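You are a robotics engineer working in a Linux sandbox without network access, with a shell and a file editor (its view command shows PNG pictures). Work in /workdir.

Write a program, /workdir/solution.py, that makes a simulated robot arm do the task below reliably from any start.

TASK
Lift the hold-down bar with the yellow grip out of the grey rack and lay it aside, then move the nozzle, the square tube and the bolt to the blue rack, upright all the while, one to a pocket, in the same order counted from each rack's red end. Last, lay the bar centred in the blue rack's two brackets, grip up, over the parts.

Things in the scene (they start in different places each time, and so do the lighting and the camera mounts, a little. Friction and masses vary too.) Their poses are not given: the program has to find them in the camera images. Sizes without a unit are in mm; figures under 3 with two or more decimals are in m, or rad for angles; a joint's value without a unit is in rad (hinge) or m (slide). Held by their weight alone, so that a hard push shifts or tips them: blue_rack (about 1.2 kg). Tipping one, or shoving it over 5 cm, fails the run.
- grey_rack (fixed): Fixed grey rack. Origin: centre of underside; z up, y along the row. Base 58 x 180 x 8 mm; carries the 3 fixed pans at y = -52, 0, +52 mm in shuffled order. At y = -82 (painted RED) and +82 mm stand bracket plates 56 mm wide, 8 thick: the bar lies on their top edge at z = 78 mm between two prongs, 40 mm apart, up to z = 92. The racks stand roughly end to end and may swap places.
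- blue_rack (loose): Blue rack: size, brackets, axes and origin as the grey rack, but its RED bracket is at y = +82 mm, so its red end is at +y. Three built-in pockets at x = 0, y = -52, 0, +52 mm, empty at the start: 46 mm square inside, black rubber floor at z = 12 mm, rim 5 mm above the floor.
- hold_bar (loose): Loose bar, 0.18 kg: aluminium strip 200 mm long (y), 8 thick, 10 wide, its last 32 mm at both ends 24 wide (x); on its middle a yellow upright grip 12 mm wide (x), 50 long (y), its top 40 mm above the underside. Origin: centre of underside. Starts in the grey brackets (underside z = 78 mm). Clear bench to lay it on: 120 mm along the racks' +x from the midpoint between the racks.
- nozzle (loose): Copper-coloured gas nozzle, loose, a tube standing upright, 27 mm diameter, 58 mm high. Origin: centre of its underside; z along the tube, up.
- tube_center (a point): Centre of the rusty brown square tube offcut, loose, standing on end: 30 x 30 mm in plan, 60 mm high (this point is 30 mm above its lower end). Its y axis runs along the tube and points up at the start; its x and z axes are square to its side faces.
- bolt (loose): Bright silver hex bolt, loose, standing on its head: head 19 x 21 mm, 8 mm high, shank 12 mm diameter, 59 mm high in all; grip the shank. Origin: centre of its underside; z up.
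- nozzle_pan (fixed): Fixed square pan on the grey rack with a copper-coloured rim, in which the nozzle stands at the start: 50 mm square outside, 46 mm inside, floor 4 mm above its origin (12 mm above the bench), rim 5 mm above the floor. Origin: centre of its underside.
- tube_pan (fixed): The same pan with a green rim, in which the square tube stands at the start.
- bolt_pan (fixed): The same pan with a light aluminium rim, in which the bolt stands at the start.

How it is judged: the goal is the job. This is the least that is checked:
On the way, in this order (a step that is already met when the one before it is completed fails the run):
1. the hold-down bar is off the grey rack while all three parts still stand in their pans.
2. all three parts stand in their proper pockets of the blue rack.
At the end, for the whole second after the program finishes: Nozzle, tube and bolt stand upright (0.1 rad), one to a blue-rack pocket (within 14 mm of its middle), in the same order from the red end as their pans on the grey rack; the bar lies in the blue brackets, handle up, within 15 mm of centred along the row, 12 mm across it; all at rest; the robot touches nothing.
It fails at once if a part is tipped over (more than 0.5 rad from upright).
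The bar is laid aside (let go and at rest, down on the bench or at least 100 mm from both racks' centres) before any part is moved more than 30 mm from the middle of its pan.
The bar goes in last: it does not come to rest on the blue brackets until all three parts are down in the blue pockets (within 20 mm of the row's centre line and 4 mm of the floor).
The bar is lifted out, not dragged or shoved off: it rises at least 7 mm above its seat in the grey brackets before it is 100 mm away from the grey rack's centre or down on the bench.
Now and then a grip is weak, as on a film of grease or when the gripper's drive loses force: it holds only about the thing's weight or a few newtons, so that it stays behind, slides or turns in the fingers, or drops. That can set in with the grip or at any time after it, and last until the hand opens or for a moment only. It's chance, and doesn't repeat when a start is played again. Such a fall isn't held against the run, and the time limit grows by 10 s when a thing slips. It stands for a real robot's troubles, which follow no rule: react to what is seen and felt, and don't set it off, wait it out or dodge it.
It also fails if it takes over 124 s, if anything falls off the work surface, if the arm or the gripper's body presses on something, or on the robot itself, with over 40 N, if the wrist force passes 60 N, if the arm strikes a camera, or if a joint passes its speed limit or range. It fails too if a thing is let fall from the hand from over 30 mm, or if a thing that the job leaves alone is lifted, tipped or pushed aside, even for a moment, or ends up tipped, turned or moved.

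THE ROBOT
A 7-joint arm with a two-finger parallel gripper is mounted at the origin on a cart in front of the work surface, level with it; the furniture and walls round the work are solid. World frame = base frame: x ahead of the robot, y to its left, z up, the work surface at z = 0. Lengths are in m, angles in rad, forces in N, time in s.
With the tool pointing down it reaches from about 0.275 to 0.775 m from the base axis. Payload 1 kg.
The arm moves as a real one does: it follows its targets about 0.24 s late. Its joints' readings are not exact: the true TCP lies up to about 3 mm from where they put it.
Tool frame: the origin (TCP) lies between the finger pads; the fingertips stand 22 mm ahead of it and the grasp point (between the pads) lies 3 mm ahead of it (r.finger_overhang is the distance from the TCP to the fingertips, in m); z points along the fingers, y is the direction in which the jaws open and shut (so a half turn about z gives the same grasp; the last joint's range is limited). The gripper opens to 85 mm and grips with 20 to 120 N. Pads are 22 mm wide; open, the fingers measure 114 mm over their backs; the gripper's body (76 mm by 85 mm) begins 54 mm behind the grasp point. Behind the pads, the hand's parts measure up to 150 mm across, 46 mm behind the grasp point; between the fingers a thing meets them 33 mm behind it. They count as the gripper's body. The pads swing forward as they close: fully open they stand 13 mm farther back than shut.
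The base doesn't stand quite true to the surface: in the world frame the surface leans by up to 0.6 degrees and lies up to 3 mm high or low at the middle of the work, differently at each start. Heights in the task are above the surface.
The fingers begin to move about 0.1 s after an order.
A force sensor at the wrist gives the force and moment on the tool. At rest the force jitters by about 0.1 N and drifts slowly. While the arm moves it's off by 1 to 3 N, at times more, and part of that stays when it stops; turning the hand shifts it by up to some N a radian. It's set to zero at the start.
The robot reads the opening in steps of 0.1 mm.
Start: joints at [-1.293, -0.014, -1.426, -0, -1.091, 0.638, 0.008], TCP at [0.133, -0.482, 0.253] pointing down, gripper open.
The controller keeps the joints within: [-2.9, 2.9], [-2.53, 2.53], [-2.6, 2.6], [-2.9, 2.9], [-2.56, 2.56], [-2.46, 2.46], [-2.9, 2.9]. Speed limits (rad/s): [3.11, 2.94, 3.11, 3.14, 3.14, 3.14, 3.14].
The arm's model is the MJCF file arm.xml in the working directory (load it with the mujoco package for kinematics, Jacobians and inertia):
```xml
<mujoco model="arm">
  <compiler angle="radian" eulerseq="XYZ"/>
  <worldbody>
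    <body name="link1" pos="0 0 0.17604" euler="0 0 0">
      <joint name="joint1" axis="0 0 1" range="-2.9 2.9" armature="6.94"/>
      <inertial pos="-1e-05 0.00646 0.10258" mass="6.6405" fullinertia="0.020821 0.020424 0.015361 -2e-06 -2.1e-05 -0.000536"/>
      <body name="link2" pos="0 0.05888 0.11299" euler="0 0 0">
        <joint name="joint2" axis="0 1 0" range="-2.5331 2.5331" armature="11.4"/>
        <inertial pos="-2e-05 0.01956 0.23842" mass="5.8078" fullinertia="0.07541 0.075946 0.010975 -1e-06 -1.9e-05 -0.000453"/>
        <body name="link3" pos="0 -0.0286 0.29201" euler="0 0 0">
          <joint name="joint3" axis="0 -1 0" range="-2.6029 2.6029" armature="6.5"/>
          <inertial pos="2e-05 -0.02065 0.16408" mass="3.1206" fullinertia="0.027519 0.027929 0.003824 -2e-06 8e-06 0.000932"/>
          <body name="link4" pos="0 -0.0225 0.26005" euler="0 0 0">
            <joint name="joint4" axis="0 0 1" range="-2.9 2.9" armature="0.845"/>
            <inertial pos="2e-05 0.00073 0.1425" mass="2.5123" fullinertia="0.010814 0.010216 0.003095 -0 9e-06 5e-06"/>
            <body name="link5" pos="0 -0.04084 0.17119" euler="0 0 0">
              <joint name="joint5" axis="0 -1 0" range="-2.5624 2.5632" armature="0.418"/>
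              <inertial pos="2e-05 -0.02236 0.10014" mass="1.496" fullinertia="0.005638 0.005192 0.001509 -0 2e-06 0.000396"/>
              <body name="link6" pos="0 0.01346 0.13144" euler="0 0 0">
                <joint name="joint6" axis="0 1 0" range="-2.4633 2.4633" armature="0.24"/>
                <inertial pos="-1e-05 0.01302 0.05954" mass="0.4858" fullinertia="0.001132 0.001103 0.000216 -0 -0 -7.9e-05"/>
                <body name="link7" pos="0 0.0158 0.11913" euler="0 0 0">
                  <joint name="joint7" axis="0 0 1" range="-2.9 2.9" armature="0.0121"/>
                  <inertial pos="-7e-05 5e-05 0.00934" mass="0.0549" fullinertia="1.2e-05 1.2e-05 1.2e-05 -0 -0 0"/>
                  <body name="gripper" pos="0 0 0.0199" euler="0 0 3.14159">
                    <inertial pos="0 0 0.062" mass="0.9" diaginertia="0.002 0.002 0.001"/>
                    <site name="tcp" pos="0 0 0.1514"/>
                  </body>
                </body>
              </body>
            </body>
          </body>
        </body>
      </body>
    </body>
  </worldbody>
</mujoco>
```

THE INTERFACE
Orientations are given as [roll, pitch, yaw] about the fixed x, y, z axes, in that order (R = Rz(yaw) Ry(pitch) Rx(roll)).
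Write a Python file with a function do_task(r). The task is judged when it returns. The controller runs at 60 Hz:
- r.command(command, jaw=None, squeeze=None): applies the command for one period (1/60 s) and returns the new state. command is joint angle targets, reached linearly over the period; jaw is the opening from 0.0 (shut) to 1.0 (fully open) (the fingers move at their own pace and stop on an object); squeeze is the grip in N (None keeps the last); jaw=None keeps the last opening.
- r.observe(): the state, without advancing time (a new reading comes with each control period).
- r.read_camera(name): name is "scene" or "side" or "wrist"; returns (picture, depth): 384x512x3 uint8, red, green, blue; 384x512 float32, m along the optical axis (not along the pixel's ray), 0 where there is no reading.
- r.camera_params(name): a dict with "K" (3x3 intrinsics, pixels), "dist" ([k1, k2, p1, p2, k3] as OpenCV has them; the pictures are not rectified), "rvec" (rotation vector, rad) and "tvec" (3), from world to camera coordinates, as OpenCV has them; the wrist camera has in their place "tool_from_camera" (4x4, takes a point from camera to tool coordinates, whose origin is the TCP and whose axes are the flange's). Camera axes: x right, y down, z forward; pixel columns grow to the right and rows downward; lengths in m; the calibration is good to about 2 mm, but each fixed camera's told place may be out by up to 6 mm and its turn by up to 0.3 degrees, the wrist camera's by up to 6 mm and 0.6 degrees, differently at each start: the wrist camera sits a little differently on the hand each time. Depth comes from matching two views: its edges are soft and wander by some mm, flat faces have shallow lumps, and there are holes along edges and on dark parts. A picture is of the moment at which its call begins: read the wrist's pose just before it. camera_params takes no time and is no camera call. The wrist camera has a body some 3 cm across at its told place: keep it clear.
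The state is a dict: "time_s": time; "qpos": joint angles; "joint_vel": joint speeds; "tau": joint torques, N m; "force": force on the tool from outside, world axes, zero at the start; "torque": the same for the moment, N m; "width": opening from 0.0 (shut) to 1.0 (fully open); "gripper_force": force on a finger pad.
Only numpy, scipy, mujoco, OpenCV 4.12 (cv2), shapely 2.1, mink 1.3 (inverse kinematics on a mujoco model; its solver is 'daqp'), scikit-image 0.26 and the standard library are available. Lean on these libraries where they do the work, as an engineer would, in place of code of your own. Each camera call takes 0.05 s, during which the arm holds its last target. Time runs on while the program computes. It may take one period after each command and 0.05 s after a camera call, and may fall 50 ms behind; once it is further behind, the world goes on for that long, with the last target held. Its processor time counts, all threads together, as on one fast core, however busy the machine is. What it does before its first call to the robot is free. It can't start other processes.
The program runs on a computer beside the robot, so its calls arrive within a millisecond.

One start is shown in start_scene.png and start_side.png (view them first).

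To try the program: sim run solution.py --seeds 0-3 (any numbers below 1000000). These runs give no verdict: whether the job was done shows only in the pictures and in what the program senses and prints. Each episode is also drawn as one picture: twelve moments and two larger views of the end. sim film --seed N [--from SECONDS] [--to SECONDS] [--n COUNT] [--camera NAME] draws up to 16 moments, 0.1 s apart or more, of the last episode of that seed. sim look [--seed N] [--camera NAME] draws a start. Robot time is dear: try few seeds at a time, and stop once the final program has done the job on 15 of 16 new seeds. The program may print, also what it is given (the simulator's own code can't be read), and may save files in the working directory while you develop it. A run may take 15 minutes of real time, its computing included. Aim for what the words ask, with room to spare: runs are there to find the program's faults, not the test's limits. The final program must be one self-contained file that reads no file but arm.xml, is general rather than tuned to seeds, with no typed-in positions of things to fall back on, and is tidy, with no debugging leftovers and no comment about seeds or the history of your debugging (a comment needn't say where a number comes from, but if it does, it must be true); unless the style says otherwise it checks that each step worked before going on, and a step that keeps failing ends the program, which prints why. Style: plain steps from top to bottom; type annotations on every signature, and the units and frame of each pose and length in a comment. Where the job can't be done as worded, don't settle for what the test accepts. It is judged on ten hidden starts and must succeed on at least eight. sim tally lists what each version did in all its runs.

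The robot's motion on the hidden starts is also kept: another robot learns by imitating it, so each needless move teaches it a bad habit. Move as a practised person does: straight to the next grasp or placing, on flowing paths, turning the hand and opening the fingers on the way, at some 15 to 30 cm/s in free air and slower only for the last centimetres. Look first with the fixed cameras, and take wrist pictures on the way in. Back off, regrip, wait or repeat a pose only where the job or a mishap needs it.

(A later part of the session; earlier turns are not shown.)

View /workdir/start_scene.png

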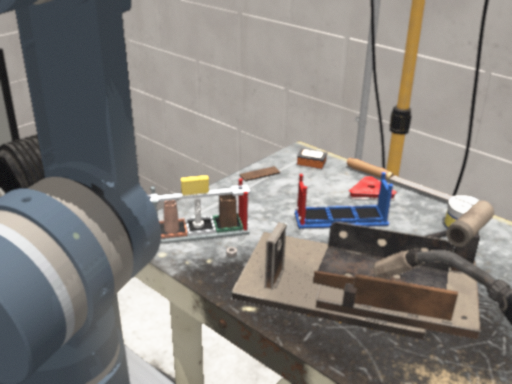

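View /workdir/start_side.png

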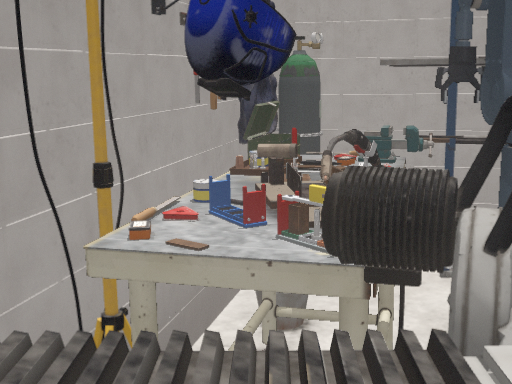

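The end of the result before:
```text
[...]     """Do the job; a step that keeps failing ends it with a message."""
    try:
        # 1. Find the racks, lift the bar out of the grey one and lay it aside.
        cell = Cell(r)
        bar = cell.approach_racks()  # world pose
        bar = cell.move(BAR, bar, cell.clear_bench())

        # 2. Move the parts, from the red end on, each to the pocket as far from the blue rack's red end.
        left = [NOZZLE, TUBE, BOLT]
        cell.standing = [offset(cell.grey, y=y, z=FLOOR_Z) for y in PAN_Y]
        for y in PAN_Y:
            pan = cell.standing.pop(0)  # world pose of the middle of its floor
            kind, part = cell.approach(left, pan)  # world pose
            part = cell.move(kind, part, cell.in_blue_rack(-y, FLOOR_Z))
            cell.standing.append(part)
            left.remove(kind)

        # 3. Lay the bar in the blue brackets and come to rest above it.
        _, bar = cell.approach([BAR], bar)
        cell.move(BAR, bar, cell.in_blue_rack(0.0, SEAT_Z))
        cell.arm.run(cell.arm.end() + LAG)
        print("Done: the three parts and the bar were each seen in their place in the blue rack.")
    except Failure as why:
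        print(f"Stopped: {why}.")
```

```bash
cd /workdir; cp dev/solution_dbg.py solution.py; PYTHONPATH=dev python - <<'E'
from ed import *
between("        outward = np.arctan2","        self.standing: list",'''        start_yaw = self.arm.goal[YAW]
        self.heading = start_yaw + wrap(bar[YAW] - start_yaw, np.pi)  # the hand's world yaw, jaws across the row
''')
rep("x along the jaws' travel and z towards the wrist; the camera is on its -y side.","x along the jaws' travel, z towards the wrist and the camera towards -y.")
between("BLUE_PAINT = ","\n\n@dataclass(frozen",'''BLUE_PAINT = boxes((-26, 0, 4, 6, 180, 8), (26, 0, 4, 6, 180, 8), (0, -83, 4, 58, 14, 8), (0, 83, 4, 58, 14, 8),
                   (-24, 0, 8.5, 2, 154, 17), (24, 0, 8.5, 2, 154, 17), (0, -26, 8.5, 50, 6, 17),
                   (0, 26, 8.5, 50, 6, 17), (0, -76, 8.5, 50, 2, 17), (0, 76, 8.5, 50, 2, 17),
                   *bracket(-82), *bracket(82))
''')
between('BAR = Kind(',"\n\ndef wrap",'''BAR = Kind("bar", boxes((0, 0, 4, 10, 200, 8), (0, -84, 4, 24, 32, 8), (0, 84, 4, 24, 32, 8), (0, 0, 24, 12, 50, 32)),
           height=0.040, width=0.012, length=0.200, grip_z=0.029)
NOZZLE = Kind("nozzle", rings((11, 13, 0, 36), (10.4, 12.3, 36, 47), (9.7, 11.5, 47, 58)),
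              height=0.058, width=0.026, length=0.027, grip_z=0.044, top_radius=0.0105)
TUBE = Kind("tube", boxes((-14, 0, 30, 0, 28, 60), (14, 0, 30, 0, 28, 60),  # the walls' mid-planes
                          (0, -14, 30, 28, 0, 60), (0, 14, 30, 28, 0, 60)),
            height=0.060, width=0.030, length=0.030, grip_z=0.044, top_radius=0.0155)
BOLT = Kind("bolt", rings((-10, 10, 0, 8), (-6, 6, 0, 59)),
            height=0.059, width=0.012, length=0.021, grip_z=0.044, top_radius=0.004)
''')
rep('''                speed = mink.solve_ik(self.planned, [self.reach, self.posture], PERIOD / 2, "daqp", 1e-6, limits=self.limits)
''','''                speed = mink.solve_ik(self.planned, [self.reach, self.posture], PERIOD / 2, "daqp",
                                      damping=1e-6, limits=self.limits)
''')
rep('''    guesses = [offset(make_pose(*middle[:2], yaw=row + flip + turn), y=y)
               for flip in (0.0, np.pi) for turn in (-0.3, -0.15, 0.0, 0.15, 0.3) for y in (0.0, 0.02, 0.04, 0.06, 0.08)]
''','''    guesses = [offset(make_pose(*middle[:2], yaw=row + flip + turn), y=y)
               for flip in (0.0, np.pi) for turn in np.linspace(-0.3, 0.3, 5) for y in np.linspace(0.0, 0.08, 5)]
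''')
rep("(np.abs(x) > inner - 0.004) & (np.abs(x) < inner + 0.018) & (np.abs(y) < 0.014)","(np.abs(np.abs(x) - inner - 0.007) < 0.011) & (np.abs(y) < 0.014)")
rep("that puts a thing at the world pose `pose`; `hold` is the thing's pose in the hand frame.","that gives a thing this world pose; `hold` is the thing's pose in the hand frame.")
rep("Take the empty hand over the racks until it is nearly above that world pose, coming down to world height z (m).","Take the empty hand over the racks until nearly above that world pose, sinking to world height z (m).")
rep("            near = make_pose(*cluster[:, :2].mean(axis=0), np.percentile(cluster[:, Z], 90) - kind.height, self.heading)\n","            foot_z = np.percentile(cluster[:, Z], 90) - kind.height\n            near = make_pose(*cluster[:, :2].mean(axis=0), foot_z, self.heading)\n")
rep("Bring the hand to that world pose, the last bit slowly, until the thing touches; False if it touches early.","Bring the hand to that world pose, slowly at last, until the thing touches; False if it touches early.")
rep('''is seen {np.hypot(miss[X], miss[Y]) * 1000:.0f} mm from the middle of its place.")''','''is seen in its place, {np.hypot(miss[X], miss[Y]) * 1000:.0f} mm off centre.")''')
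save()
E
cp solution.py dev/solution_dbg.py; sed -i '/# DBG$/d' solution.py; awk 'length>120{print FNR": "length}' solution.py; sed -i 's/^import solution$/sys.path.insert(0,"\/workdir\/dev"); import solution_dbg as solution/' dev/rec.py;  sim run solution.py --seeds 100-103
```

```text
673: 121
seed 100: ran (33.22 s)
  peaks (forces smoothed over 0.04 s; joint_speed as a share of its limit): {'wrist_N': 17.98, 'joint_speed': 0.31}
  printed:
    The bar is seen in its place, 2 mm off centre.
    The bolt is seen in its place, 1 mm off centre.
    The tube is seen in its place, 0 mm off centre.
    The nozzle is seen in its place, 0 mm off centre.
    The bar is seen in its place, 2 mm off centre.
    Done: the three parts and the bar were each seen in their place in the blue rack.
seed 101: ran (32.6 s)
  peaks (forces smoothed over 0.04 s; joint_speed as a share of its limit): {'wrist_N': 17.25, 'joint_speed': 0.29}
  printed:
    The bar is seen in its place, 2 mm off centre.
    The bolt is seen in its place, 1 mm off centre.
    The nozzle is seen in its place, 1 mm off centre.
    The tube is seen in its place, 0 mm off centre.
    The bar is seen in its place, 2 mm off centre.
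    Done: the three parts and the bar were each seen in their place in the blue rack.
seed 102: ran (33.73 s)
  peaks (forces smoothed over 0.04 s; joint_speed as a share of its limit): {'wrist_N': 14.8, 'joint_speed': 0.32}
  printed:
    The bar is seen in its place, 2 mm off centre.
    The tube is seen in its place, 1 mm off centre.
    The nozzle is seen in its place, 3 mm off centre.
    The bolt is seen in its place, 2 mm off centre.
    The bar is seen in its place, 2 mm off centre.
    Done: the three parts and the bar were each seen in their place in the blue rack.
seed 103: ran (33.37 s)
  peaks (forces smoothed over 0.04 s; joint_speed as a share of its limit): {'wrist_N': 23.47, 'joint_speed': 0.28}
  printed:
    The bar is seen in its place, 2 mm off centre.
    The tube is seen in its place, 1 mm off centre.
    The bolt is seen in its place, 1 mm off centre.
    The nozzle is seen in its place, 0 mm off centre.
    The bar is seen in its place, 2 mm off centre.
    Done: the three parts and the bar were each seen in their place in the blue rack.
seed 100 drawn, picture: /workdir/pics/film_20_100.png
seed 101 drawn, picture: /workdir/pics/film_20_101.png
seed 102 drawn, picture: /workdir/pics/film_20_102.png
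seed 103 drawn, picture: /workdir/pics/film_20_103.png
4 run
```

```bash
cd /workdir; sed -n 673p solution.py; sim run solution.py --seeds 104-109 | grep -v "is seen in"
```

View /workdir/pics/film_20_102.png

```text
        """Lift the thing from its world pose and set off for the world pose `to`; False if the grip does not hold it."""
seed 104: ran (36.07 s)
  peaks (forces smoothed over 0.04 s; joint_speed as a share of its limit): {'wrist_N': 16.93, 'joint_speed': 0.3}
  printed:
    The grip on the bolt does not hold; putting it back to grip it anew.
    Done: the three parts and the bar were each seen in their place in the blue rack.
seed 105: ran (33.32 s)
  peaks (forces smoothed over 0.04 s; joint_speed as a share of its limit): {'wrist_N': 16.09, 'joint_speed': 0.31}
  printed:
    Done: the three parts and the bar were each seen in their place in the blue rack.
seed 106: ran (32.47 s)
  peaks (forces smoothed over 0.04 s; joint_speed as a share of its limit): {'wrist_N': 21.48, 'joint_speed': 0.29}
  printed:
    Done: the three parts and the bar were each seen in their place in the blue rack.
seed 107: ran (33.13 s)
  peaks (forces smoothed over 0.04 s; joint_speed as a share of its limit): {'wrist_N': 17.99, 'joint_speed': 0.3}
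  printed:
    Done: the three parts and the bar were each seen in their place in the blue rack.
seed 108: ran (32.62 s)
  peaks (forces smoothed over 0.04 s; joint_speed as a share of its limit): {'wrist_N': 17.04, 'joint_speed': 0.3}
  printed:
    Done: the three parts and the bar were each seen in their place in the blue rack.
seed 109: ran (33.12 s)
  peaks (forces smoothed over 0.04 s; joint_speed as a share of its limit): {'wrist_N': 22.62, 'joint_speed': 0.28}
  printed:
    Done: the three parts and the bar were each seen in their place in the blue rack.
seed 104 drawn, picture: /workdir/pics/film_26_104.png
seed 105 drawn, picture: /workdir/pics/film_26_105.png
seed 106 drawn, picture: /workdir/pics/film_26_106.png
seed 107 drawn, picture: /workdir/pics/film_26_107.png
seed 108 drawn, picture: /workdir/pics/film_26_108.png
seed 109 drawn, picture: /workdir/pics/film_26_109.png
6 run
```

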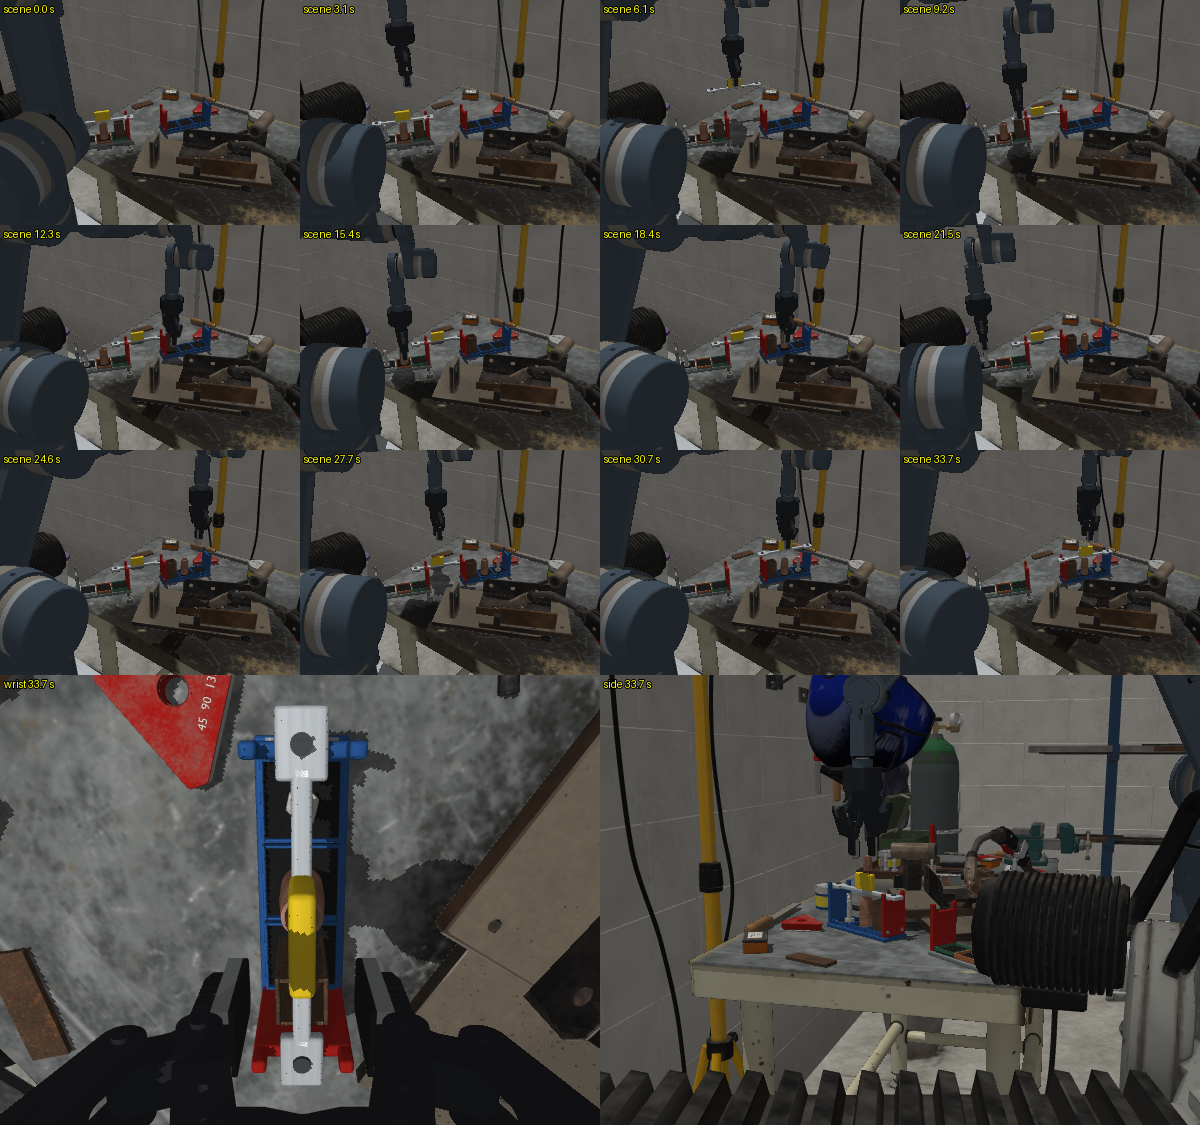

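```bash
cd /workdir; sim run solution.py --seeds 110-115; sim tally | tail -15; python - <<'E'
import cv2,glob,numpy as np
ims=[]
for s in range(100,116):
    a=cv2.imread(sorted(glob.glob(f'pics/film_*_{s}.png'))[-1])
    t=np.hstack([cv2.resize(a[85:165,70:240],(255,120)),cv2.resize(a[535:615,970:1140],(255,120))])
    b=np.hstack([cv2.resize(a[675:1125,180:420],(150,200)),cv2.resize(a[835:985,760:1030],(360,200))])
    c=np.vstack([t,b]);c=np.clip(c*1.4,0,255).astype('uint8');cv2.putText(c,str(s),(3,15),0,.6,(0,255,255),2);ims.append(c)
cv2.imwrite('dev/a.png',np.vstack([np.hstack(ims[i:i+4]) for i in range(0,16,4)]))
E
```

View /workdir/dev/a.png

```text
seed 110: ran (31.65 s)
  peaks (forces smoothed over 0.04 s; joint_speed as a share of its limit): {'wrist_N': 21.64, 'joint_speed': 0.27}
  printed:
    The bar is seen in its place, 2 mm off centre.
    The tube is seen in its place, 1 mm off centre.
    The bolt is seen in its place, 1 mm off centre.
    The nozzle is seen in its place, 3 mm off centre.
    The bar is seen in its place, 2 mm off centre.
    Done: the three parts and the bar were each seen in their place in the blue rack.
seed 111: ran (33.47 s, 0.05 s of it while the program computed)
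  peaks (forces smoothed over 0.04 s; joint_speed as a share of its limit): {'wrist_N': 16.37, 'joint_speed': 0.31}
  printed:
    The bar is seen in its place, 2 mm off centre.
    The tube is seen in its place, 0 mm off centre.
    The nozzle is seen in its place, 0 mm off centre.
    The bolt is seen in its place, 0 mm off centre.
    The bar is seen in its place, 2 mm off centre.
    Done: the three parts and the bar were each seen in their place in the blue rack.
seed 112: ran (33.05 s)
  peaks (forces smoothed over 0.04 s; joint_speed as a share of its limit): {'wrist_N': 18.07, 'joint_speed': 0.32}
  printed:
    The bar is seen in its place, 2 mm off centre.
    The tube is seen in its place, 1 mm off centre.
    The bolt is seen in its place, 1 mm off centre.
    The nozzle is seen in its place, 2 mm off centre.
    The bar is seen in its place, 2 mm off centre.
    Done: the three parts and the bar were each seen in their place in the blue rack.
seed 113: ran (36.35 s, 0.05 s of it while the program computed)
  peaks (forces smoothed over 0.04 s; joint_speed as a share of its limit): {'wrist_N': 16.04, 'joint_speed': 0.32}
  printed:
    Trouble with the bar: it slipped out of the fingers.
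    The bar is seen in its place, 2 mm off centre.
    The nozzle is seen in its place, 2 mm off centre.
    The tube is seen in its place, 1 mm off centre.
    The bolt is seen in its place, 0 mm off centre.
    The bar is seen in its place, 2 mm off centre.
    Done: the three parts and the bar were each seen in their place in the blue rack.
seed 114: ran (32.55 s)
  peaks (forces smoothed over 0.04 s; joint_speed as a share of its limit): {'wrist_N': 23.47, 'joint_speed': 0.28}
  printed:
    The bar is seen in its place, 2 mm off centre.
    The tube is seen in its place, 0 mm off centre.
    The nozzle is seen in its place, 3 mm off centre.
    The bolt is seen in its place, 0 mm off centre.
    The bar is seen in its place, 1 mm off centre.
    Done: the three parts and the bar were each seen in their place in the blue rack.
seed 115: ran (35.43 s)
  peaks (forces smoothed over 0.04 s; joint_speed as a share of its limit): {'wrist_N': 20.63, 'joint_speed': 0.26}
  printed:
    The bar is seen in its place, 2 mm off centre.
    The bolt is seen in its place, 1 mm off centre.
    The nozzle is seen in its place, 3 mm off centre.
    The grip on the tube does not hold; putting it back to grip it anew.
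    The tube is seen in its place, 1 mm off centre.
    The bar is seen in its place, 2 mm off centre.
    Done: the three parts and the bar were each seen in their place in the blue rack.
seed 110 drawn, picture: /workdir/pics/film_32_110.png
seed 111 drawn, picture: /workdir/pics/film_32_111.png
seed 112 drawn, picture: /workdir/pics/film_32_112.png
seed 113 drawn, picture: /workdir/pics/film_32_113.png
seed 114 drawn, picture: /workdir/pics/film_32_114.png
seed 115 drawn, picture: /workdir/pics/film_32_115.png
6 run
version 1, dev/grab.py: 1 runs, on seeds 0; peak wrist force 0 N, highest fall 0 mm, largest shift of a thing to be left alone 0 mm
version 2, dev/look.py: 2 runs, on seeds 0,2; peak wrist force 1 N, highest fall 0 mm, largest shift of a thing to be left alone 0 mm
version 3, dev/rec.py: 4 runs, on seeds 0-3; peak wrist force 84 N, highest fall 0 mm, largest shift of a thing to be left alone 0 mm
version 4, dev/rec.py: 8 runs, on seeds 2-9; peak wrist force 22 N, highest fall 0 mm, largest shift of a thing to be left alone 0 mm
version 5, dev/fault.py: 1 runs, on seeds 10; peak wrist force 14 N, highest fall 99 mm, largest shift of a thing to be left alone 0 mm
version 6, solution.py as it stands: 16 runs, on seeds 100-115; peak wrist force 24 N, highest fall 0 mm, largest shift of a thing to be left alone 0 mm
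```

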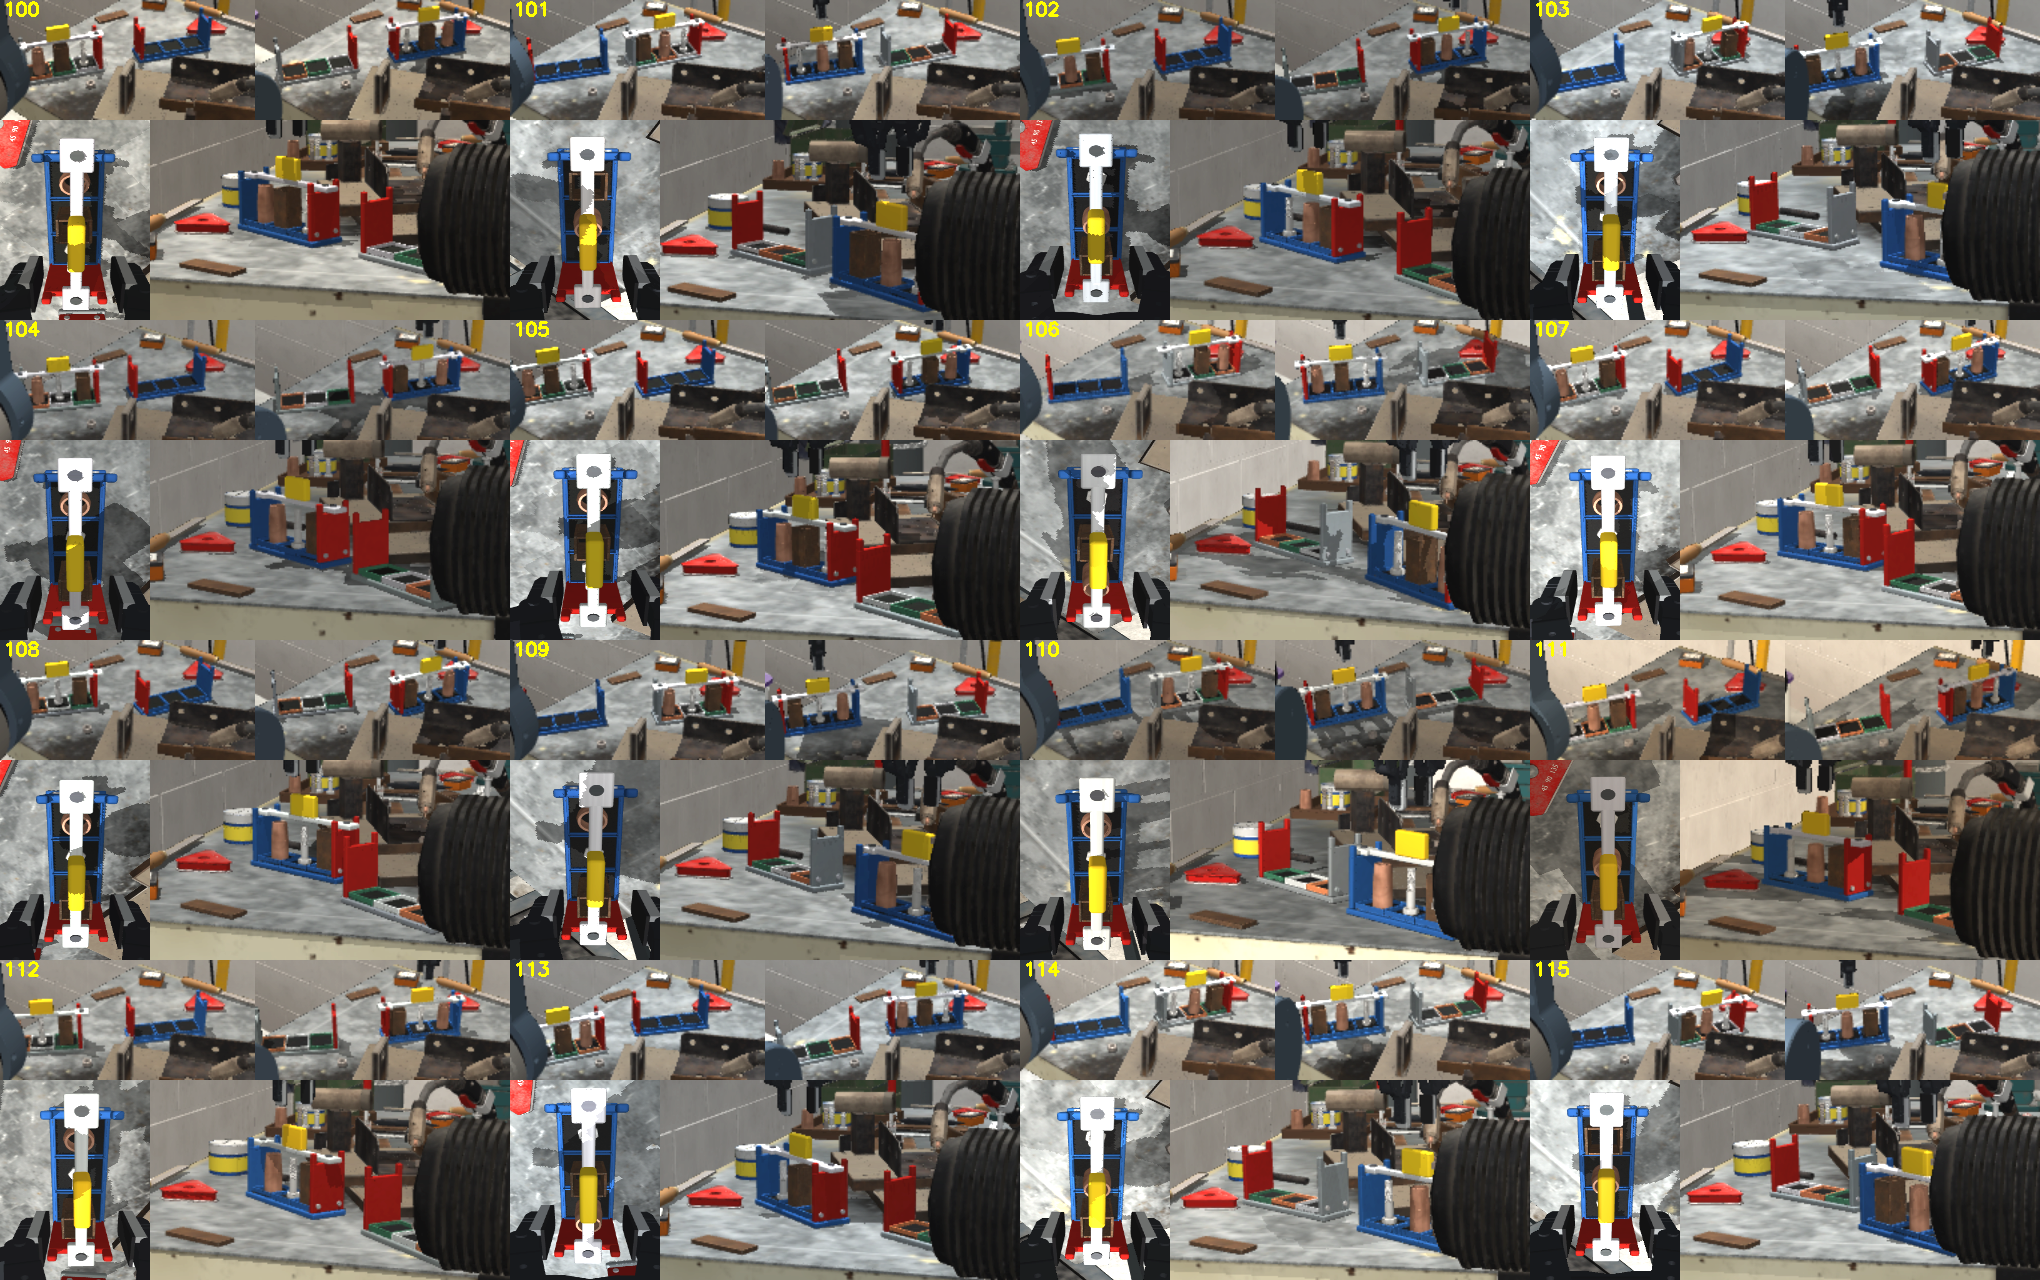

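```bash
cd /workdir; sim film --seed 113 --from 4.4 --to 8.9 --n 16 --camera wrist; grep -nE "DBG|seed|open\(|pickle" solution.py; grep -n "print(" solution.py; wc -l solution.py; cp "$(ls -t pics/* | head -1)" dev/a.png
```

View /workdir/dev/a.png

```text
picture: /workdir/pics/part_0_113.png
757:                    print(f"The grip on the {kind.name} does not hold; putting it back to grip it anew.")
761:                print(f"Trouble with the {kind.name}: {what}.")
767:                print(f"The {kind.name} is seen in its place, {np.hypot(miss[X], miss[Y]) * 1000:.0f} mm off centre.")
794:        print("Done: the three parts and the bar were each seen in their place in the blue rack.")
796:        print(f"Stopped: {why}.")
796 solution.py
```

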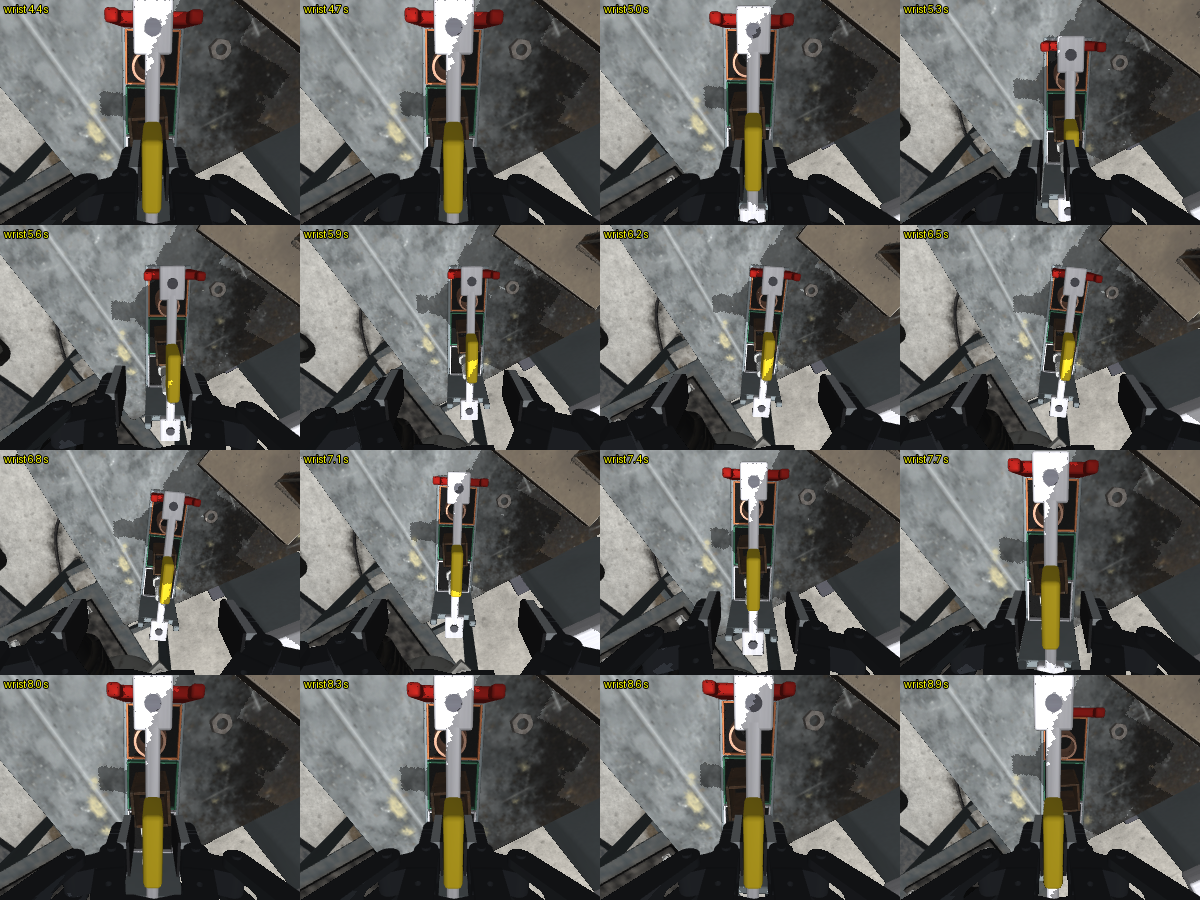

